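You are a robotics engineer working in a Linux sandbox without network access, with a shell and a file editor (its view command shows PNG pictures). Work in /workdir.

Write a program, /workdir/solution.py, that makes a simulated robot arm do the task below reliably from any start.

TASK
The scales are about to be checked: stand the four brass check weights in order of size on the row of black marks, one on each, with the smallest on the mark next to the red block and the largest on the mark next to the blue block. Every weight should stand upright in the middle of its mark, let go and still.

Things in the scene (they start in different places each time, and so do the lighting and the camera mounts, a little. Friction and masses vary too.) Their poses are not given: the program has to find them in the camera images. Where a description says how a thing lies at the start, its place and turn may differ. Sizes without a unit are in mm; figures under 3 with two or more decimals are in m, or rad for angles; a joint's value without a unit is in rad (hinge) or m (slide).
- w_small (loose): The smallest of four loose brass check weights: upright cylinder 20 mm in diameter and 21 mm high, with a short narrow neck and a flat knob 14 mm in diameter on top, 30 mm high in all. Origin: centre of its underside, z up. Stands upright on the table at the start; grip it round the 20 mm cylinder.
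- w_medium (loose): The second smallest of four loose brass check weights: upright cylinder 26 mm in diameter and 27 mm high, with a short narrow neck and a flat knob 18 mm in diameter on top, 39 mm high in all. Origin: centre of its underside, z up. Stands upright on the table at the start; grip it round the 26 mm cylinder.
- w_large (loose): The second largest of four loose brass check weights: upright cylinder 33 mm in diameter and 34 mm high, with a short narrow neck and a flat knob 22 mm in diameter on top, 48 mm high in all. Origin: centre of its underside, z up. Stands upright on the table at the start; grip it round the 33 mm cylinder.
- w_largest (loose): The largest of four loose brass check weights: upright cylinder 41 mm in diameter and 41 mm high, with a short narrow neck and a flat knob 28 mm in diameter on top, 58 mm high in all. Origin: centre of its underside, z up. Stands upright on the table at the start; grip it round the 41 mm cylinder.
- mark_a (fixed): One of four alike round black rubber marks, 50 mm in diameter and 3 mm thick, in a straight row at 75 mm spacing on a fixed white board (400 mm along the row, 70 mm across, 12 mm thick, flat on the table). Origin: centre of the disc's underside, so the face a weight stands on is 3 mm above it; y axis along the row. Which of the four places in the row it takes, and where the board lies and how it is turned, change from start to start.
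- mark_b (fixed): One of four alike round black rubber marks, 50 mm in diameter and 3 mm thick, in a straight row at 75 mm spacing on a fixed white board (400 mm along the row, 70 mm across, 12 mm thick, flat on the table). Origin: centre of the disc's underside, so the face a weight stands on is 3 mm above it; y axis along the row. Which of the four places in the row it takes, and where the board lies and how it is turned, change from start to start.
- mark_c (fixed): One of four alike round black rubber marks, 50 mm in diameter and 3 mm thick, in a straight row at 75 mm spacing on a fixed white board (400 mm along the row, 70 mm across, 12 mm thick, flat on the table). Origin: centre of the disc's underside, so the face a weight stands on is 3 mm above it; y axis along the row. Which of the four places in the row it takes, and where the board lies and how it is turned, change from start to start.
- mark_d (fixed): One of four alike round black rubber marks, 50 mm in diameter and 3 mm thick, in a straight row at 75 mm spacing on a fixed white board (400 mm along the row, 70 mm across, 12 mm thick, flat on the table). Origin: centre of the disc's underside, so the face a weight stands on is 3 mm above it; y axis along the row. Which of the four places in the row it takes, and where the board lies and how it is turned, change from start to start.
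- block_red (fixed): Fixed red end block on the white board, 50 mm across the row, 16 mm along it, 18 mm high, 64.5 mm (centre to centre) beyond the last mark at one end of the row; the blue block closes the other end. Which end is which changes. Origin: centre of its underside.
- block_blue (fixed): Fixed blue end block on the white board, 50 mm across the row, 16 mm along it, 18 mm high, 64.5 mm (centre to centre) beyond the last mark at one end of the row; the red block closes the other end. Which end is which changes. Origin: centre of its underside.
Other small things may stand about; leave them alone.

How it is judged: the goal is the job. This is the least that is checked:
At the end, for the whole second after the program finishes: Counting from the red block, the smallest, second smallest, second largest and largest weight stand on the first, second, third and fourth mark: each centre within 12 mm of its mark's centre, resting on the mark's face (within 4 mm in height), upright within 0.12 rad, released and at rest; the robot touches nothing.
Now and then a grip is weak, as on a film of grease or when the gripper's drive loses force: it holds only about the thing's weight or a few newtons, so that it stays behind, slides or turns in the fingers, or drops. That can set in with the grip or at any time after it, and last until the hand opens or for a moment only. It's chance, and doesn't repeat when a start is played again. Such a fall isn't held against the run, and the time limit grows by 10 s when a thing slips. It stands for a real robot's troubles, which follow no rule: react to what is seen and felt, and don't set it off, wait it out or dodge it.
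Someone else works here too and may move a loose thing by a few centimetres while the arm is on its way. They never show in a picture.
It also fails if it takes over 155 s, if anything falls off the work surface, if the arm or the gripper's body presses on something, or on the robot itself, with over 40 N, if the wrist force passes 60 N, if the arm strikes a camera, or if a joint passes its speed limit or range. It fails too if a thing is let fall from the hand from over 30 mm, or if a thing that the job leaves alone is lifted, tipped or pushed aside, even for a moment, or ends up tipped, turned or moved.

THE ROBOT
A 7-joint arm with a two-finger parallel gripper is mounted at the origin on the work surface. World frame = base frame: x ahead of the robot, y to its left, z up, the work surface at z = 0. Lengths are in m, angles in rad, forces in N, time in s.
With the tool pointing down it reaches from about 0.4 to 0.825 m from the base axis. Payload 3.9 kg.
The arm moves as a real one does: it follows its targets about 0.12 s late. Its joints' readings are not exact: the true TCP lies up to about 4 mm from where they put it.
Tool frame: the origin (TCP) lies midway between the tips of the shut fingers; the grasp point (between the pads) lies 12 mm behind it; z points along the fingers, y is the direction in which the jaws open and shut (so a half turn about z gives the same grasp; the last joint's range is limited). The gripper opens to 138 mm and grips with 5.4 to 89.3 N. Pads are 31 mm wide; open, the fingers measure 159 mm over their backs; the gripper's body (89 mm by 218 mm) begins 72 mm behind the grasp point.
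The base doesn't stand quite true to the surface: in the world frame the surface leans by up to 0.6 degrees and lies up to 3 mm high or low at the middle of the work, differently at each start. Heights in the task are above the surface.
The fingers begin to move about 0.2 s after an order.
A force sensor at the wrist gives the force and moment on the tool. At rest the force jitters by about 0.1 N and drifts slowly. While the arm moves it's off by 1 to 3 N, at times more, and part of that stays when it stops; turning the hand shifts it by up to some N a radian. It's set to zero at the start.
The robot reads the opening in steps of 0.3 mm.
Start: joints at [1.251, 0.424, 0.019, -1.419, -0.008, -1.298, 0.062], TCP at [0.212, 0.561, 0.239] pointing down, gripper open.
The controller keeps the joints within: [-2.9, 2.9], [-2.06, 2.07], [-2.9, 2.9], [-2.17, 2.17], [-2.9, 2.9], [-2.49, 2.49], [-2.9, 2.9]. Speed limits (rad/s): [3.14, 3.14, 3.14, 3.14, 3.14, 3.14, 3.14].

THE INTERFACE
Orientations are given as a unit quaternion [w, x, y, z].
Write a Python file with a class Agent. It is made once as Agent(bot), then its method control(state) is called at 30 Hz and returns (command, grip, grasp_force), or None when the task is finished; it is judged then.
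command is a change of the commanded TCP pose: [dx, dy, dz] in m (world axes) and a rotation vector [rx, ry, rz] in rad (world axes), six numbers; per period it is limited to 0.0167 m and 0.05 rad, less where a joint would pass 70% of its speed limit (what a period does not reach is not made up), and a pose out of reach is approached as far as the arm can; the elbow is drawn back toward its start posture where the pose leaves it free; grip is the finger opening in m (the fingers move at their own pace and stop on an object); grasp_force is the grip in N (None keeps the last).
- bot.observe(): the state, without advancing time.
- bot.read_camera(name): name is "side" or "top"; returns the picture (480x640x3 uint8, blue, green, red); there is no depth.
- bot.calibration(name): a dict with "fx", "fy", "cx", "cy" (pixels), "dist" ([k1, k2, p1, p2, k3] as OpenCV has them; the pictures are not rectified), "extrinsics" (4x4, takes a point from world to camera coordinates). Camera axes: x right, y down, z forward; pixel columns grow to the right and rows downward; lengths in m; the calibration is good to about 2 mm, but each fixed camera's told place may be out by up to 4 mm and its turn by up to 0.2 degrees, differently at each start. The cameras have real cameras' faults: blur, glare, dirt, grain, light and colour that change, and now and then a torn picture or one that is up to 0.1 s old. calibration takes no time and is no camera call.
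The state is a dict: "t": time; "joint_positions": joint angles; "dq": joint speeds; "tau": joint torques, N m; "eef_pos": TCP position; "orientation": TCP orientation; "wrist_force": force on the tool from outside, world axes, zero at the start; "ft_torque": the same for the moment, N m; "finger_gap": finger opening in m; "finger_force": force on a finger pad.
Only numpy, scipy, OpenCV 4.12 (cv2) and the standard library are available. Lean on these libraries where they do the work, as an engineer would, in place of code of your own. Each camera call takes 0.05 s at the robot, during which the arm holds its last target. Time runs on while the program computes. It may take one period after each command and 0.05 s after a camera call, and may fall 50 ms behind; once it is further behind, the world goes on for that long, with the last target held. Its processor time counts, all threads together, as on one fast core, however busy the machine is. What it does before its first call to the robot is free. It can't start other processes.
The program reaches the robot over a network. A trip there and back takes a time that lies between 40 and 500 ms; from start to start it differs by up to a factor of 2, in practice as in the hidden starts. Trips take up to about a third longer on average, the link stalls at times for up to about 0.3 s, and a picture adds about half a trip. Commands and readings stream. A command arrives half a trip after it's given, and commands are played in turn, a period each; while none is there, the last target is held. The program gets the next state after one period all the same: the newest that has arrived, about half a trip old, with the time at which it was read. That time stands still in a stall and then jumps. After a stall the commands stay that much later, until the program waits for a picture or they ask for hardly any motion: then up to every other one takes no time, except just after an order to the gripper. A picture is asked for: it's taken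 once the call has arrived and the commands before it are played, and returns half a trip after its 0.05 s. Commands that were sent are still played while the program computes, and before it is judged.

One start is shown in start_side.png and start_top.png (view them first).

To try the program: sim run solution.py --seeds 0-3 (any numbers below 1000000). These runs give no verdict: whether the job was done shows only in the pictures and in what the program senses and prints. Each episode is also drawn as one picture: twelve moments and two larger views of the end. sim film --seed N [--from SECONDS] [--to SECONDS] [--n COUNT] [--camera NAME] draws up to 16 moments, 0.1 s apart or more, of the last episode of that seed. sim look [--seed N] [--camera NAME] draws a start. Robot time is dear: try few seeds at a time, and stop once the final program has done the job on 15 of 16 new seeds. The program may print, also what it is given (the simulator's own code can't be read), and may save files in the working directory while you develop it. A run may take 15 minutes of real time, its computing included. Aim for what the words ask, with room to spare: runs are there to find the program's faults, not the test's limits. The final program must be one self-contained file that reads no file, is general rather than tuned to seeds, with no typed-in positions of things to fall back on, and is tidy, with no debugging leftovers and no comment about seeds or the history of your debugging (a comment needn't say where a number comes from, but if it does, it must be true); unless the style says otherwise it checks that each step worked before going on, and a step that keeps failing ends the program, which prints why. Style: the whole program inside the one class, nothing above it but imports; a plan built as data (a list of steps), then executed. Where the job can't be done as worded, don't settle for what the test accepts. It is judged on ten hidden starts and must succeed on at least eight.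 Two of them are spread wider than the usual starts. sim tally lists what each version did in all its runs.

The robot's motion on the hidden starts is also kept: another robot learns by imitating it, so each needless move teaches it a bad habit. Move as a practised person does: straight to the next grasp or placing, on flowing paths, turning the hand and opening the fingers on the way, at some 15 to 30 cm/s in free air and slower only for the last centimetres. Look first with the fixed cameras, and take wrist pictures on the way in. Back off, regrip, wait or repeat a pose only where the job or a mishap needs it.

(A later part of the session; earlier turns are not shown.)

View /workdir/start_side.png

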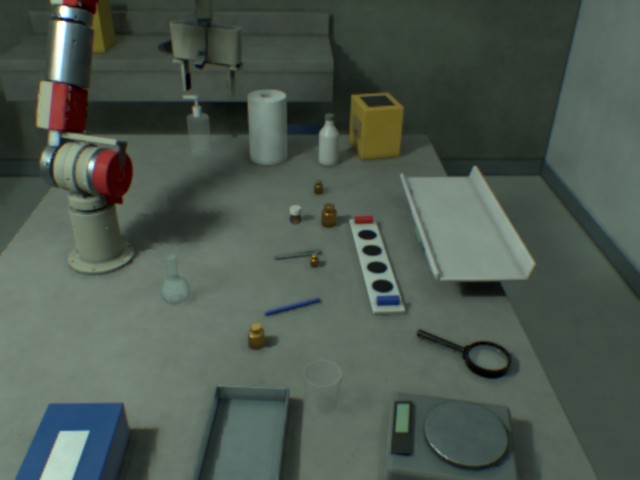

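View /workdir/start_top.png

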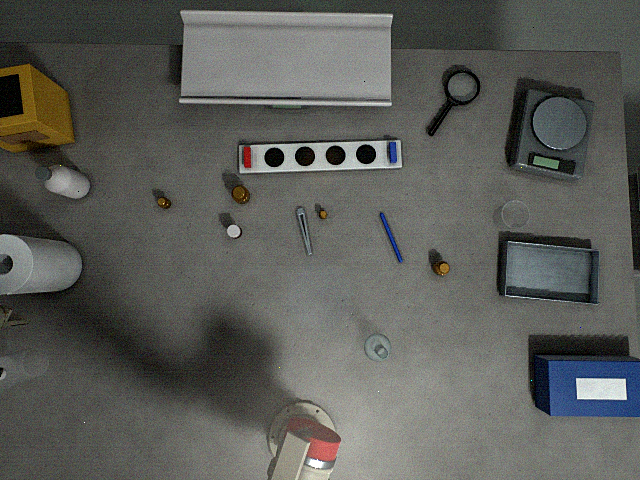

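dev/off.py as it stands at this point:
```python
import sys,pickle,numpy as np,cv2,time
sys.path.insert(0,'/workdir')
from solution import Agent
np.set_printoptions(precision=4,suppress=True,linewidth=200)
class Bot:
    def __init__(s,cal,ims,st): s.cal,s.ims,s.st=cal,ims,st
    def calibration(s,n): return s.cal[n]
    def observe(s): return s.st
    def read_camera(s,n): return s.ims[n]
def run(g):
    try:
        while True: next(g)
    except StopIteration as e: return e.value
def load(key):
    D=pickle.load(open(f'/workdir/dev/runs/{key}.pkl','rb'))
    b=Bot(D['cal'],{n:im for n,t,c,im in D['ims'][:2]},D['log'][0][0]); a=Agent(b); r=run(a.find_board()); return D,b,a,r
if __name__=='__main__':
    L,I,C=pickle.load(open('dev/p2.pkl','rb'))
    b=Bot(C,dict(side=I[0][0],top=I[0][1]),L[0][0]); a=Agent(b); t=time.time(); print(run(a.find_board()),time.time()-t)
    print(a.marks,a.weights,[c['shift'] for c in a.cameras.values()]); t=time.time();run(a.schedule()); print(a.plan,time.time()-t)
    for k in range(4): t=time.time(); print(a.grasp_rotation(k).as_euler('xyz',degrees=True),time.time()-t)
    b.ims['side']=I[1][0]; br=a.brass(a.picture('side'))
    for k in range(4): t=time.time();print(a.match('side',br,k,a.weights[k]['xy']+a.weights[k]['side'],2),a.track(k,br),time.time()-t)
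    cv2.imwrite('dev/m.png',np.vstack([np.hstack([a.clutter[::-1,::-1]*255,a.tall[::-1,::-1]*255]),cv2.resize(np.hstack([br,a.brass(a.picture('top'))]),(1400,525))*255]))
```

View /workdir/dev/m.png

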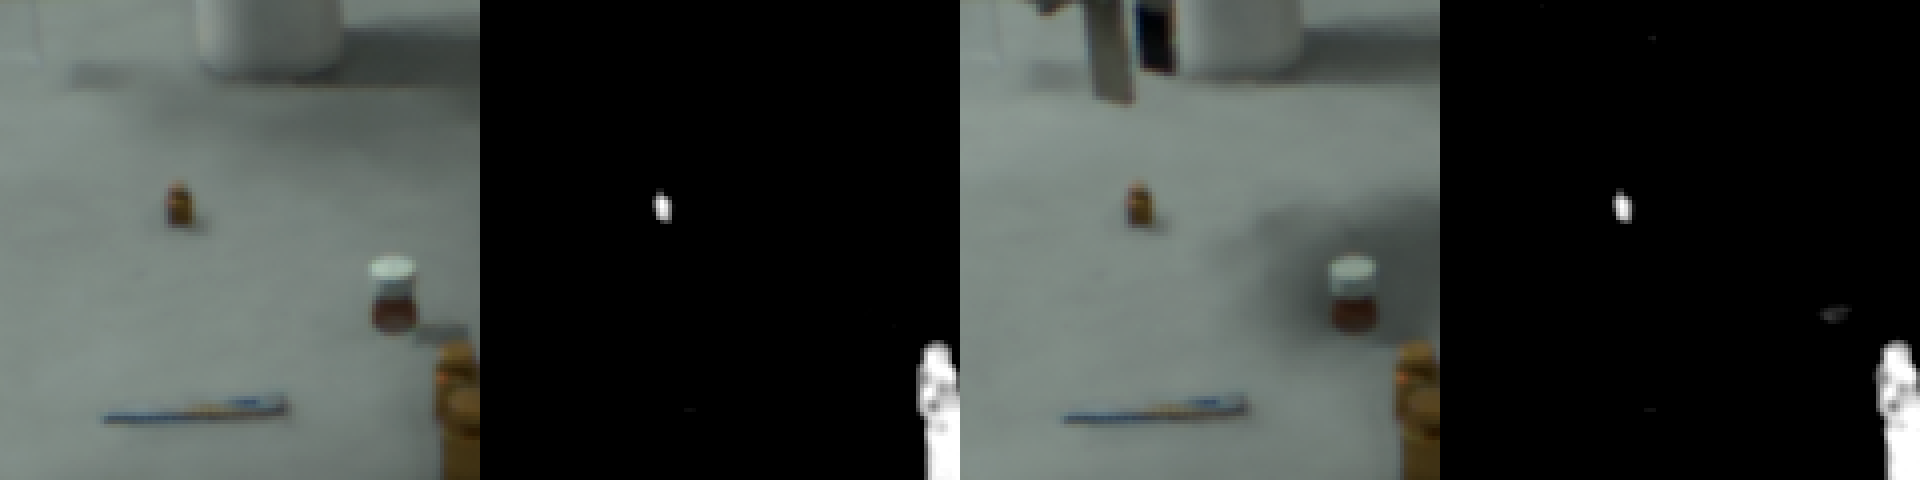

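```bash
cd /workdir; python3 - <<'E'
import sys; sys.path.insert(0,'dev')
from off import *
for key in '56312 59320 55716'.split():
    D=pickle.load(open(f'dev/runs/{key}.pkl','rb')); L=D['log']
    print(key,L[0][0]['eef_pos'],L[0][0]['joint_positions'],L[4][0]['eef_pos'])
    from scipy.spatial.transform import Rotation as R
    for i in range(1,len(L)):
        if L[i][3]!=L[i-1][3] and (L[i][3][0] in('release',) or L[i-1][3][0]=='survey'):
            s,p=L[i][0],L[i][1]; print('  ',L[i][3],(s['eef_pos']-p)*1000,s['eef_pos'][2], (R.from_quat(np.roll(s['orientation'],-1))*R.from_quat(L[i][5]).inv()).as_rotvec())
    print('  yaws',[(l[3][1],round(R.from_quat(l[5]).as_euler('xyz',degrees=True)[2])) for l,m in zip(L[1:],L) if l[3]!=m[3] and l[3][0] in('grasp','release')])
for c in('side','top'):
  for s in (1,2,5,8):
    im=cv2.imread(f'dev/looks/{c}_{s}.png').astype(np.float32); out=[]
    for ch in (0,2):
      for (y,x) in ((130,0),(130,220),(130,440),(300,220)):
        a=im[y:y+180,x:x+200]; hp=lambda z:cv2.GaussianBlur(z,(0,0),1)-cv2.GaussianBlur(z,(0,0),3)
        w=np.eye(2,3,dtype=np.float32)
        try: cv2.findTransformECC(hp(a[...,1]),hp(a[...,ch]),w,cv2.MOTION_TRANSLATION,(3,20,1e-4),None,1)
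        except: pass
        out.append(w[:,2].round(2).tolist())
    print(c,s,np.round(out,2).tolist())
E
```

```text
56312 [0.2064 0.565  0.238 ] [ 1.2542  0.4243  0.0261 -1.4198 -0.0051 -1.2941  0.061 ] [0.2064 0.5651 0.2382]
   ('release', 2) [ 5.9963 -3.8046  5.2833] 0.02824446538646728 [-0.0056  0.0048 -0.0092]
   ('release', 1) [ 6.4063 -2.1726  5.0897] 0.02815206946016328 [-0.0058  0.0048 -0.0062]
   ('release', 0) [ 6.1687 -3.36    4.6488] 0.02415912959943154 [-0.0053  0.0045 -0.0087]
   ('release', 3) [ 6.2481 -3.9656  7.8392] 0.035520710350147124 [-0.0061  0.0043 -0.0089]
  yaws [(2, -33), (2, -10), (1, -60), (1, -10), (0, -15), (0, -10), (3, -53), (3, -10)]
59320 [0.2063 0.5644 0.2321] [ 1.2544  0.4338  0.0261 -1.4205 -0.0056 -1.2948  0.0647] [0.2058 0.565  0.2323]
   ('approach', 0) [ 6.7235 -7.9103 -3.3005] 0.19669043447837106 [-0.0048 -0.0039 -0.0626]
   ('approach', 0) [ 7.6532 -9.0974 -3.8726] 0.1961183219132314 [-0.0065 -0.0022 -0.0675]
   ('approach', 0) [ 7.5578 -9.9205 -4.1296] 0.19586132441312148 [-0.008  -0.0007 -0.0733]
  yaws []
55716 [0.208  0.5644 0.238 ] [ 1.2512  0.4243  0.0261 -1.4198 -0.0049 -1.294   0.0608] [0.2081 0.5645 0.2382]
   ('release', 3) [ 4.6369 -3.1386  5.3116] 0.030151243777346973 [-0.0055  0.0042 -0.0061]
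   ('release', 0) [ 4.6801 -3.2723  6.4968] 0.028307712251018587 [-0.0058  0.0036 -0.0065]
   ('release', 1) [5.4595 0.2804 5.2741] 0.031401314923681506 [-0.0072  0.0015 -0.0002]
   ('release', 2) [ 4.5664 -3.4541  4.2028] 0.03166550146778323 [-0.0059  0.0044 -0.0066]
   ('stand_aside',) [11.8857 -2.2401  2.9497] 0.14295463478217812 [-0.0033  0.0029 -0.0037]
   ('approach', 2) [-2.7846  0.9543 -0.5555] 0.19943851774441684 [ 0.0008  0.008  -0.0129]
   ('release', 2) [ 3.5601 -2.8289  3.9571] 0.029342863789739826 [-0.0057  0.0057 -0.0057]
   ('release', 1) [ 4.5418 -3.3069  4.3068] 0.026936859049923365 [-0.0057  0.004  -0.0067]
   ('stand_aside',) [ 9.6079 -1.837   2.6206] 0.14262525286012995 [-0.0039  0.004  -0.0042]
   ('approach', 1) [ 2.6014 -9.1482 -0.3197] 0.19967470035650028 [-0.006  -0.0043 -0.0135]
   ('release', 1) [ 4.5206 -3.3725  4.4817] 0.027662953079142075 [-0.0057  0.0039 -0.0067]
  yaws [(3, 62), (3, -9), (0, 38), (0, -9), (1, 79), (1, -9), (2, 76), (2, 66), (2, -9), (2, -95), (2, -9), (1, 77), (1, -9), (1, 76), (1, -9)]
side 1 [[0.73, 0.15], [-0.05, 0.16], [-0.58, -0.04], [0.05, -0.4], [-0.61, -0.22], [0.12, 0.01], [0.48, 0.05], [0.07, 0.34]]
side 2 [[0.68, 0.18], [-0.14, 0.08], [-0.58, 0.09], [0.0, -0.35], [-0.64, -0.11], [0.13, 0.01], [0.47, -0.13], [0.02, 0.34]]
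side 5 [[0.63, 0.13], [-0.04, -0.01], [-0.61, 0.04], [0.02, -0.06], [-0.53, -0.16], [0.04, 0.1], [0.59, 0.04], [-0.05, 0.25]]
side 8 [[0.81, 0.17], [-0.1, 0.01], [-0.56, -0.01], [-0.07, 0.06], [-0.68, -0.06], [0.1, 0.08], [0.55, -0.0], [0.08, 0.23]]
top 1 [[0.06, -0.09], [0.04, 0.01], [-0.13, 0.03], [-0.03, -0.06], [-0.0, 0.02], [-0.03, -0.0], [0.03, -0.02], [-0.05, 0.05]]
top 2 [[0.15, 0.02], [0.06, 0.05], [-0.11, -0.02], [-0.03, -0.03], [-0.07, 0.01], [-0.03, -0.03], [0.04, -0.02], [-0.07, 0.05]]
top 5 [[0.18, -0.18], [0.12, 0.01], [-0.15, 0.01], [-0.01, -0.03], [-0.04, 0.08], [-0.04, 0.0], [0.02, -0.02], [-0.08, 0.08]]
top 8 [[0.11, 0.0], [-0.11, 0.03], [-0.14, -0.03], [-0.0, -0.06], [-0.05, 0.02], [0.05, -0.01], [0.05, 0.0], [-0.08, 0.17]]
```

```bash
cd /workdir; python3 - <<'E'
import pickle,numpy as np
try:
    import matplotlib; print('mpl')
except: print('no mpl')
np.set_printoptions(precision=2,suppress=True,linewidth=200,floatmode='fixed')
D=pickle.load(open('dev/runs/56312.pkl','rb')); L=D['log']
for i,l in enumerate(L):
    s=l[0]
    if 4.9<s['t']<5.9 or 7.1<s['t']<8.2: print('%.2f'%s['t'],(L[i-9][1]-L[i-10][1])*30,(s['eef_pos']-L[i-1][0]['eef_pos'])/(s['t']-L[i-1][0]['t']+1e-9),s['dq'],s['tau'][:4])
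E
```

```text
no mpl
4.92 [0.00 0.00 0.00] [-0.00 -0.00 -0.00] [-0.01 -0.00  0.02  0.00 -0.02 -0.01  0.02] [ -2.26 -31.45   1.14  -0.11]
4.96 [0.00 0.00 0.00] [ 0.00  0.00 -0.00] [-0.01 -0.00  0.02 -0.00 -0.02 -0.00  0.02] [ -2.26 -31.93   1.22  -0.29]
4.99 [0.00 0.00 0.00] [ 0.00  0.00 -0.00] [-0.01 -0.00  0.02  0.00 -0.02 -0.01  0.02] [ -2.25 -32.69   1.28  -0.43]
5.03 [0.00 0.00 0.00] [ 0.00 -0.00 -0.00] [-0.01 -0.00  0.02 -0.00 -0.02 -0.00  0.02] [ -2.23 -34.53   1.33  -0.40]
5.06 [0.00 0.00 0.01] [0.00 0.00 0.00] [-0.01 -0.01  0.02 -0.00 -0.02  0.00  0.02] [ -2.32 -35.43   1.19  -0.02]
5.09 [0.00 0.00 0.02] [0.00 0.00 0.00] [-0.00 -0.01  0.02 -0.01 -0.02  0.02  0.03] [ -2.17 -37.66   0.91   0.79]
5.12 [0.00 0.00 0.04] [0.00 0.00 0.00] [ 0.00 -0.02  0.01 -0.02 -0.03  0.03  0.04] [ -1.48 -42.38   0.39   2.22]
5.16 [0.00 0.00 0.07] [0.00 0.00 0.01] [ 0.00 -0.07  0.00  0.00 -0.05 -0.03  0.06] [  0.40 -47.51  -0.40   4.47]
5.19 [0.00 0.00 0.10] [ 0.00 -0.01  0.06] [-0.00 -0.15 -0.01  0.03 -0.09 -0.19  0.07] [  2.39 -47.69  -2.03   7.81]
5.22 [0.00 0.00 0.13] [-0.02 -0.03  0.09] [-0.01 -0.21 -0.00 -0.01 -0.10 -0.29  0.09] [  2.34 -44.51  -4.22  12.26]
5.26 [0.00 0.00 0.15] [-0.06 -0.05  0.11] [-0.00 -0.24 -0.00 -0.00 -0.10 -0.40  0.10] [  2.34 -43.72  -6.76  15.48]
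5.29 [0.00 0.00 0.18] [-0.06 -0.05  0.13] [ 0.01 -0.26 -0.03  0.08 -0.11 -0.54  0.13] [  2.32 -44.54  -7.33  16.82]
5.33 [0.00 0.00 0.20] [-0.05 -0.05  0.17] [ 0.03 -0.30 -0.05  0.11 -0.13 -0.54  0.12] [  2.29 -44.02  -7.18  16.29]
5.36 [0.00 0.00 0.21] [-0.01 -0.02  0.18] [ 0.05 -0.32 -0.06  0.15 -0.16 -0.45  0.13] [  2.29 -41.87  -6.64  17.53]
5.39 [0.00 0.00 0.22] [0.02 0.01 0.20] [ 0.05 -0.33 -0.06  0.18 -0.15 -0.42  0.14] [  2.28 -41.13  -6.64  16.10]
5.42 [0.00 0.00 0.21] [0.03 0.02 0.21] [ 0.06 -0.34 -0.06  0.18 -0.16 -0.37  0.13] [  2.17 -39.36  -6.40  15.83]
5.46 [ 0.00 -0.00  0.20] [0.04 0.03 0.21] [ 0.05 -0.32 -0.05  0.18 -0.15 -0.32  0.13] [  1.92 -37.89  -6.38  15.82]
5.49 [ 0.00 -0.00  0.19] [0.03 0.03 0.21] [ 0.04 -0.30 -0.03  0.20 -0.14 -0.44  0.10] [  1.88 -37.34  -6.34  14.42]
5.53 [ 0.01 -0.01  0.17] [0.01 0.01 0.19] [ 0.04 -0.28 -0.03  0.16 -0.13 -0.42  0.06] [  1.24 -35.50  -6.15  14.93]
5.56 [ 0.02 -0.02  0.14] [-0.01 -0.00  0.17] [ 0.04 -0.24 -0.01  0.13 -0.12 -0.37  0.01] [ -2.48 -34.71  -5.90  15.54]
5.59 [ 0.04 -0.04  0.11] [-0.01  0.00  0.14] [-0.00 -0.20  0.04  0.11 -0.11 -0.30  0.00] [ -3.57 -34.58  -5.81  15.92]
5.62 [ 0.05 -0.06  0.09] [-0.01  0.01  0.12] [-0.09 -0.17  0.02  0.12  0.02 -0.28 -0.10] [ -7.32 -34.03  -5.75  16.06]
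5.66 [ 0.07 -0.08  0.06] [ 0.05 -0.05  0.10] [-0.21 -0.12 -0.02  0.09 -0.11 -0.19 -0.22] [ -6.83 -34.84  -5.37  16.10]
5.69 [ 0.09 -0.10  0.03] [ 0.11 -0.10  0.08] [-0.29 -0.09 -0.01  0.08 -0.12 -0.13 -0.30] [ -4.12 -34.45  -4.67  16.27]
5.72 [ 0.11 -0.12  0.02] [ 0.12 -0.11  0.06] [-0.33 -0.05  0.01  0.06 -0.06 -0.04 -0.38] [ -3.58 -34.48  -3.18  15.96]
5.76 [ 0.13 -0.14  0.00] [ 0.13 -0.11  0.03] [-0.38 -0.02  0.01  0.05 -0.02 -0.05 -0.47] [ -4.65 -35.19  -1.55  15.70]
5.79 [ 0.14 -0.16  0.00] [ 0.13 -0.15  0.02] [-0.45 -0.00 -0.00  0.03 -0.02 -0.04 -0.54] [ -5.21 -35.93   0.12  16.10]
5.82 [ 0.16 -0.18  0.00] [ 0.14 -0.18  0.01] [-0.50  0.01  0.01  0.03 -0.05 -0.04 -0.59] [ -4.65 -35.03   0.15  16.54]
5.86 [ 0.17 -0.19  0.00] [ 0.16 -0.20  0.01] [-0.55  0.00  0.03  0.04 -0.04 -0.03 -0.67] [ -3.09 -30.65   0.74  17.36]
5.89 [ 0.18 -0.20  0.00] [ 0.17 -0.20  0.01] [-0.58 -0.00  0.04  0.06 -0.03 -0.03 -0.71] [ -3.07 -26.44   0.79  17.46]
7.12 [ 0.19 -0.21  0.00] [ 0.18 -0.21 -0.00] [-0.49  0.27  0.16  0.51 -0.09 -0.22 -0.50] [ -2.56 -22.75   0.84  18.88]
7.16 [ 0.19 -0.21  0.00] [ 0.18 -0.21 -0.00] [-0.49  0.28  0.16  0.52 -0.09 -0.23 -0.49] [ -2.52 -23.11   0.84  18.91]
7.19 [ 0.19 -0.21 -0.00] [ 0.18 -0.21 -0.00] [-0.48  0.28  0.17  0.53 -0.09 -0.24 -0.48] [ -2.47 -23.52   0.87  18.97]
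7.22 [ 0.18 -0.21  0.00] [ 0.18 -0.21 -0.00] [-0.47  0.28  0.16  0.53 -0.10 -0.24 -0.47] [ -2.27 -24.01   0.91  18.95]
7.26 [ 0.18 -0.20  0.00] [ 0.18 -0.21 -0.00] [-0.45  0.28  0.16  0.53 -0.10 -0.23 -0.45] [ -2.02 -24.59   0.98  18.87]
7.29 [ 0.17 -0.19  0.00] [ 0.17 -0.20 -0.00] [-0.44  0.27  0.16  0.52 -0.10 -0.23 -0.42] [ -1.98 -25.14   0.95  18.80]
7.33 [ 0.16 -0.18  0.00] [ 0.17 -0.20 -0.00] [-0.42  0.26  0.16  0.49 -0.09 -0.22 -0.39] [ -1.97 -25.69   0.90  18.71]
7.36 [ 0.14 -0.16 -0.00] [ 0.15 -0.20 -0.00] [-0.40  0.24  0.15  0.46 -0.09 -0.21 -0.35] [ -1.93 -26.26   0.87  18.62]
7.39 [ 0.12 -0.14 -0.00] [ 0.14 -0.19 -0.00] [-0.39  0.22  0.14  0.42 -0.08 -0.19 -0.31] [ -1.91 -26.66   0.85  18.56]
7.42 [ 0.10 -0.12 -0.00] [ 0.12 -0.19 -0.00] [-0.37  0.20  0.13  0.38 -0.08 -0.16 -0.27] [ -1.90 -26.76   0.84  18.44]
7.46 [ 0.09 -0.10 -0.01] [ 0.10 -0.19 -0.01] [-0.32  0.18  0.06  0.30 -0.07 -0.11 -0.21] [  0.45 -26.65   1.25  18.13]
7.49 [ 0.07 -0.08 -0.03] [ 0.08 -0.19 -0.01] [-0.19  0.16  0.00  0.24 -0.11 -0.08 -0.22] [  3.06 -26.62   3.41  18.28]
7.53 [ 0.05 -0.06 -0.06] [ 0.06 -0.12 -0.03] [-0.15  0.14  0.06  0.17 -0.06 -0.03 -0.14] [  1.63 -25.65   3.37  18.10]
7.56 [ 0.03 -0.04 -0.08] [ 0.06 -0.04 -0.05] [-0.10  0.15  0.10  0.12 -0.00  0.02 -0.09] [  1.86 -24.51   3.10  17.44]
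7.59 [ 0.02 -0.02 -0.11] [ 0.04  0.02 -0.08] [-0.05  0.15  0.15  0.02 -0.02  0.10 -0.06] [  1.04 -24.49   2.94  17.06]
7.62 [ 0.01 -0.01 -0.14] [ 0.03  0.07 -0.12] [ 0.01  0.18  0.09 -0.02  0.10  0.18 -0.08] [ -0.05 -24.65   1.52  14.73]
7.65 [ 0.00 -0.00 -0.16] [ 0.04  0.07 -0.14] [ 0.05  0.19  0.06  0.00  0.02  0.18 -0.05] [ -2.21 -26.58   0.71  10.59]
7.69 [ 0.00 -0.00 -0.18] [ 0.05  0.07 -0.13] [ 0.05  0.17  0.06 -0.03 -0.00  0.28 -0.01] [ -1.39 -27.60   0.69   5.74]
7.72 [ 0.00  0.00 -0.19] [ 0.07  0.06 -0.14] [ 0.07  0.17  0.04 -0.09 -0.01  0.42 -0.01] [ -1.48 -25.31   1.11   5.18]
7.76 [ 0.00  0.00 -0.19] [ 0.07  0.06 -0.16] [ 0.07  0.19  0.04 -0.11 -0.02  0.41  0.01] [ -1.93 -25.50   1.02   5.05]
7.79 [ 0.00  0.00 -0.18] [ 0.02  0.06 -0.18] [ 0.07  0.18  0.04 -0.16 -0.01  0.32 -0.00] [ -2.52 -27.67   0.80   4.76]
7.83 [ 0.00  0.00 -0.16] [-0.02  0.07 -0.18] [ 0.00  0.17  0.08 -0.15  0.06  0.25  0.00] [ -3.42 -28.12  -0.69   6.13]
7.85 [ 0.00  0.00 -0.14] [-0.02  0.04 -0.17] [-0.01  0.17  0.03 -0.14 -0.03  0.25  0.01] [ -5.14 -28.92  -1.38   6.39]
7.89 [ 0.00  0.00 -0.11] [-0.02 -0.02 -0.15] [-0.04  0.14  0.01 -0.12 -0.03  0.24 -0.01] [ -3.76 -30.40   0.09   6.67]
7.92 [ 0.00  0.00 -0.08] [-0.01 -0.04 -0.12] [-0.04  0.11  0.01 -0.10 -0.05  0.19  0.01] [ -2.20 -30.64   0.78   6.66]
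7.96 [ 0.00  0.00 -0.06] [-0.01 -0.04 -0.09] [-0.05  0.07  0.02 -0.08 -0.03  0.13  0.02] [ -1.99 -30.46   0.95   6.50]
7.99 [ 0.00  0.00 -0.03] [-0.01 -0.03 -0.06] [-0.05  0.05  0.02 -0.06 -0.02  0.09  0.02] [ -1.99 -30.08   0.87   6.39]
8.03 [ 0.00  0.00 -0.01] [-0.01 -0.03 -0.04] [-0.05  0.02  0.02 -0.04 -0.03  0.06  0.02] [ -1.97 -29.73   0.93   6.29]
8.06 [ 0.00  0.00 -0.00] [-0.01 -0.02 -0.02] [-0.04  0.01  0.02 -0.03 -0.02  0.04  0.02] [ -1.97 -29.12   0.96   6.08]
8.09 [ 0.00  0.00 -0.00] [-0.00 -0.02 -0.01] [-0.04  0.00  0.02 -0.02 -0.03  0.03  0.02] [ -1.98 -28.25   1.04   5.82]
8.12 [ 0.00  0.00 -0.01] [ 0.00 -0.02 -0.01] [-0.03  0.00  0.03 -0.02 -0.02  0.03  0.02] [ -2.07 -27.58   1.07   5.52]
8.16 [ 0.00  0.00 -0.01] [ 0.00 -0.01 -0.01] [-0.03  0.00  0.03 -0.02 -0.02  0.03  0.02] [ -2.14 -27.45   1.04   5.40]
8.19 [ 0.00  0.00 -0.01] [-0.00 -0.01 -0.01] [-0.03  0.01  0.03 -0.02 -0.02  0.02  0.02] [ -2.23 -27.62   1.00   5.46]
```

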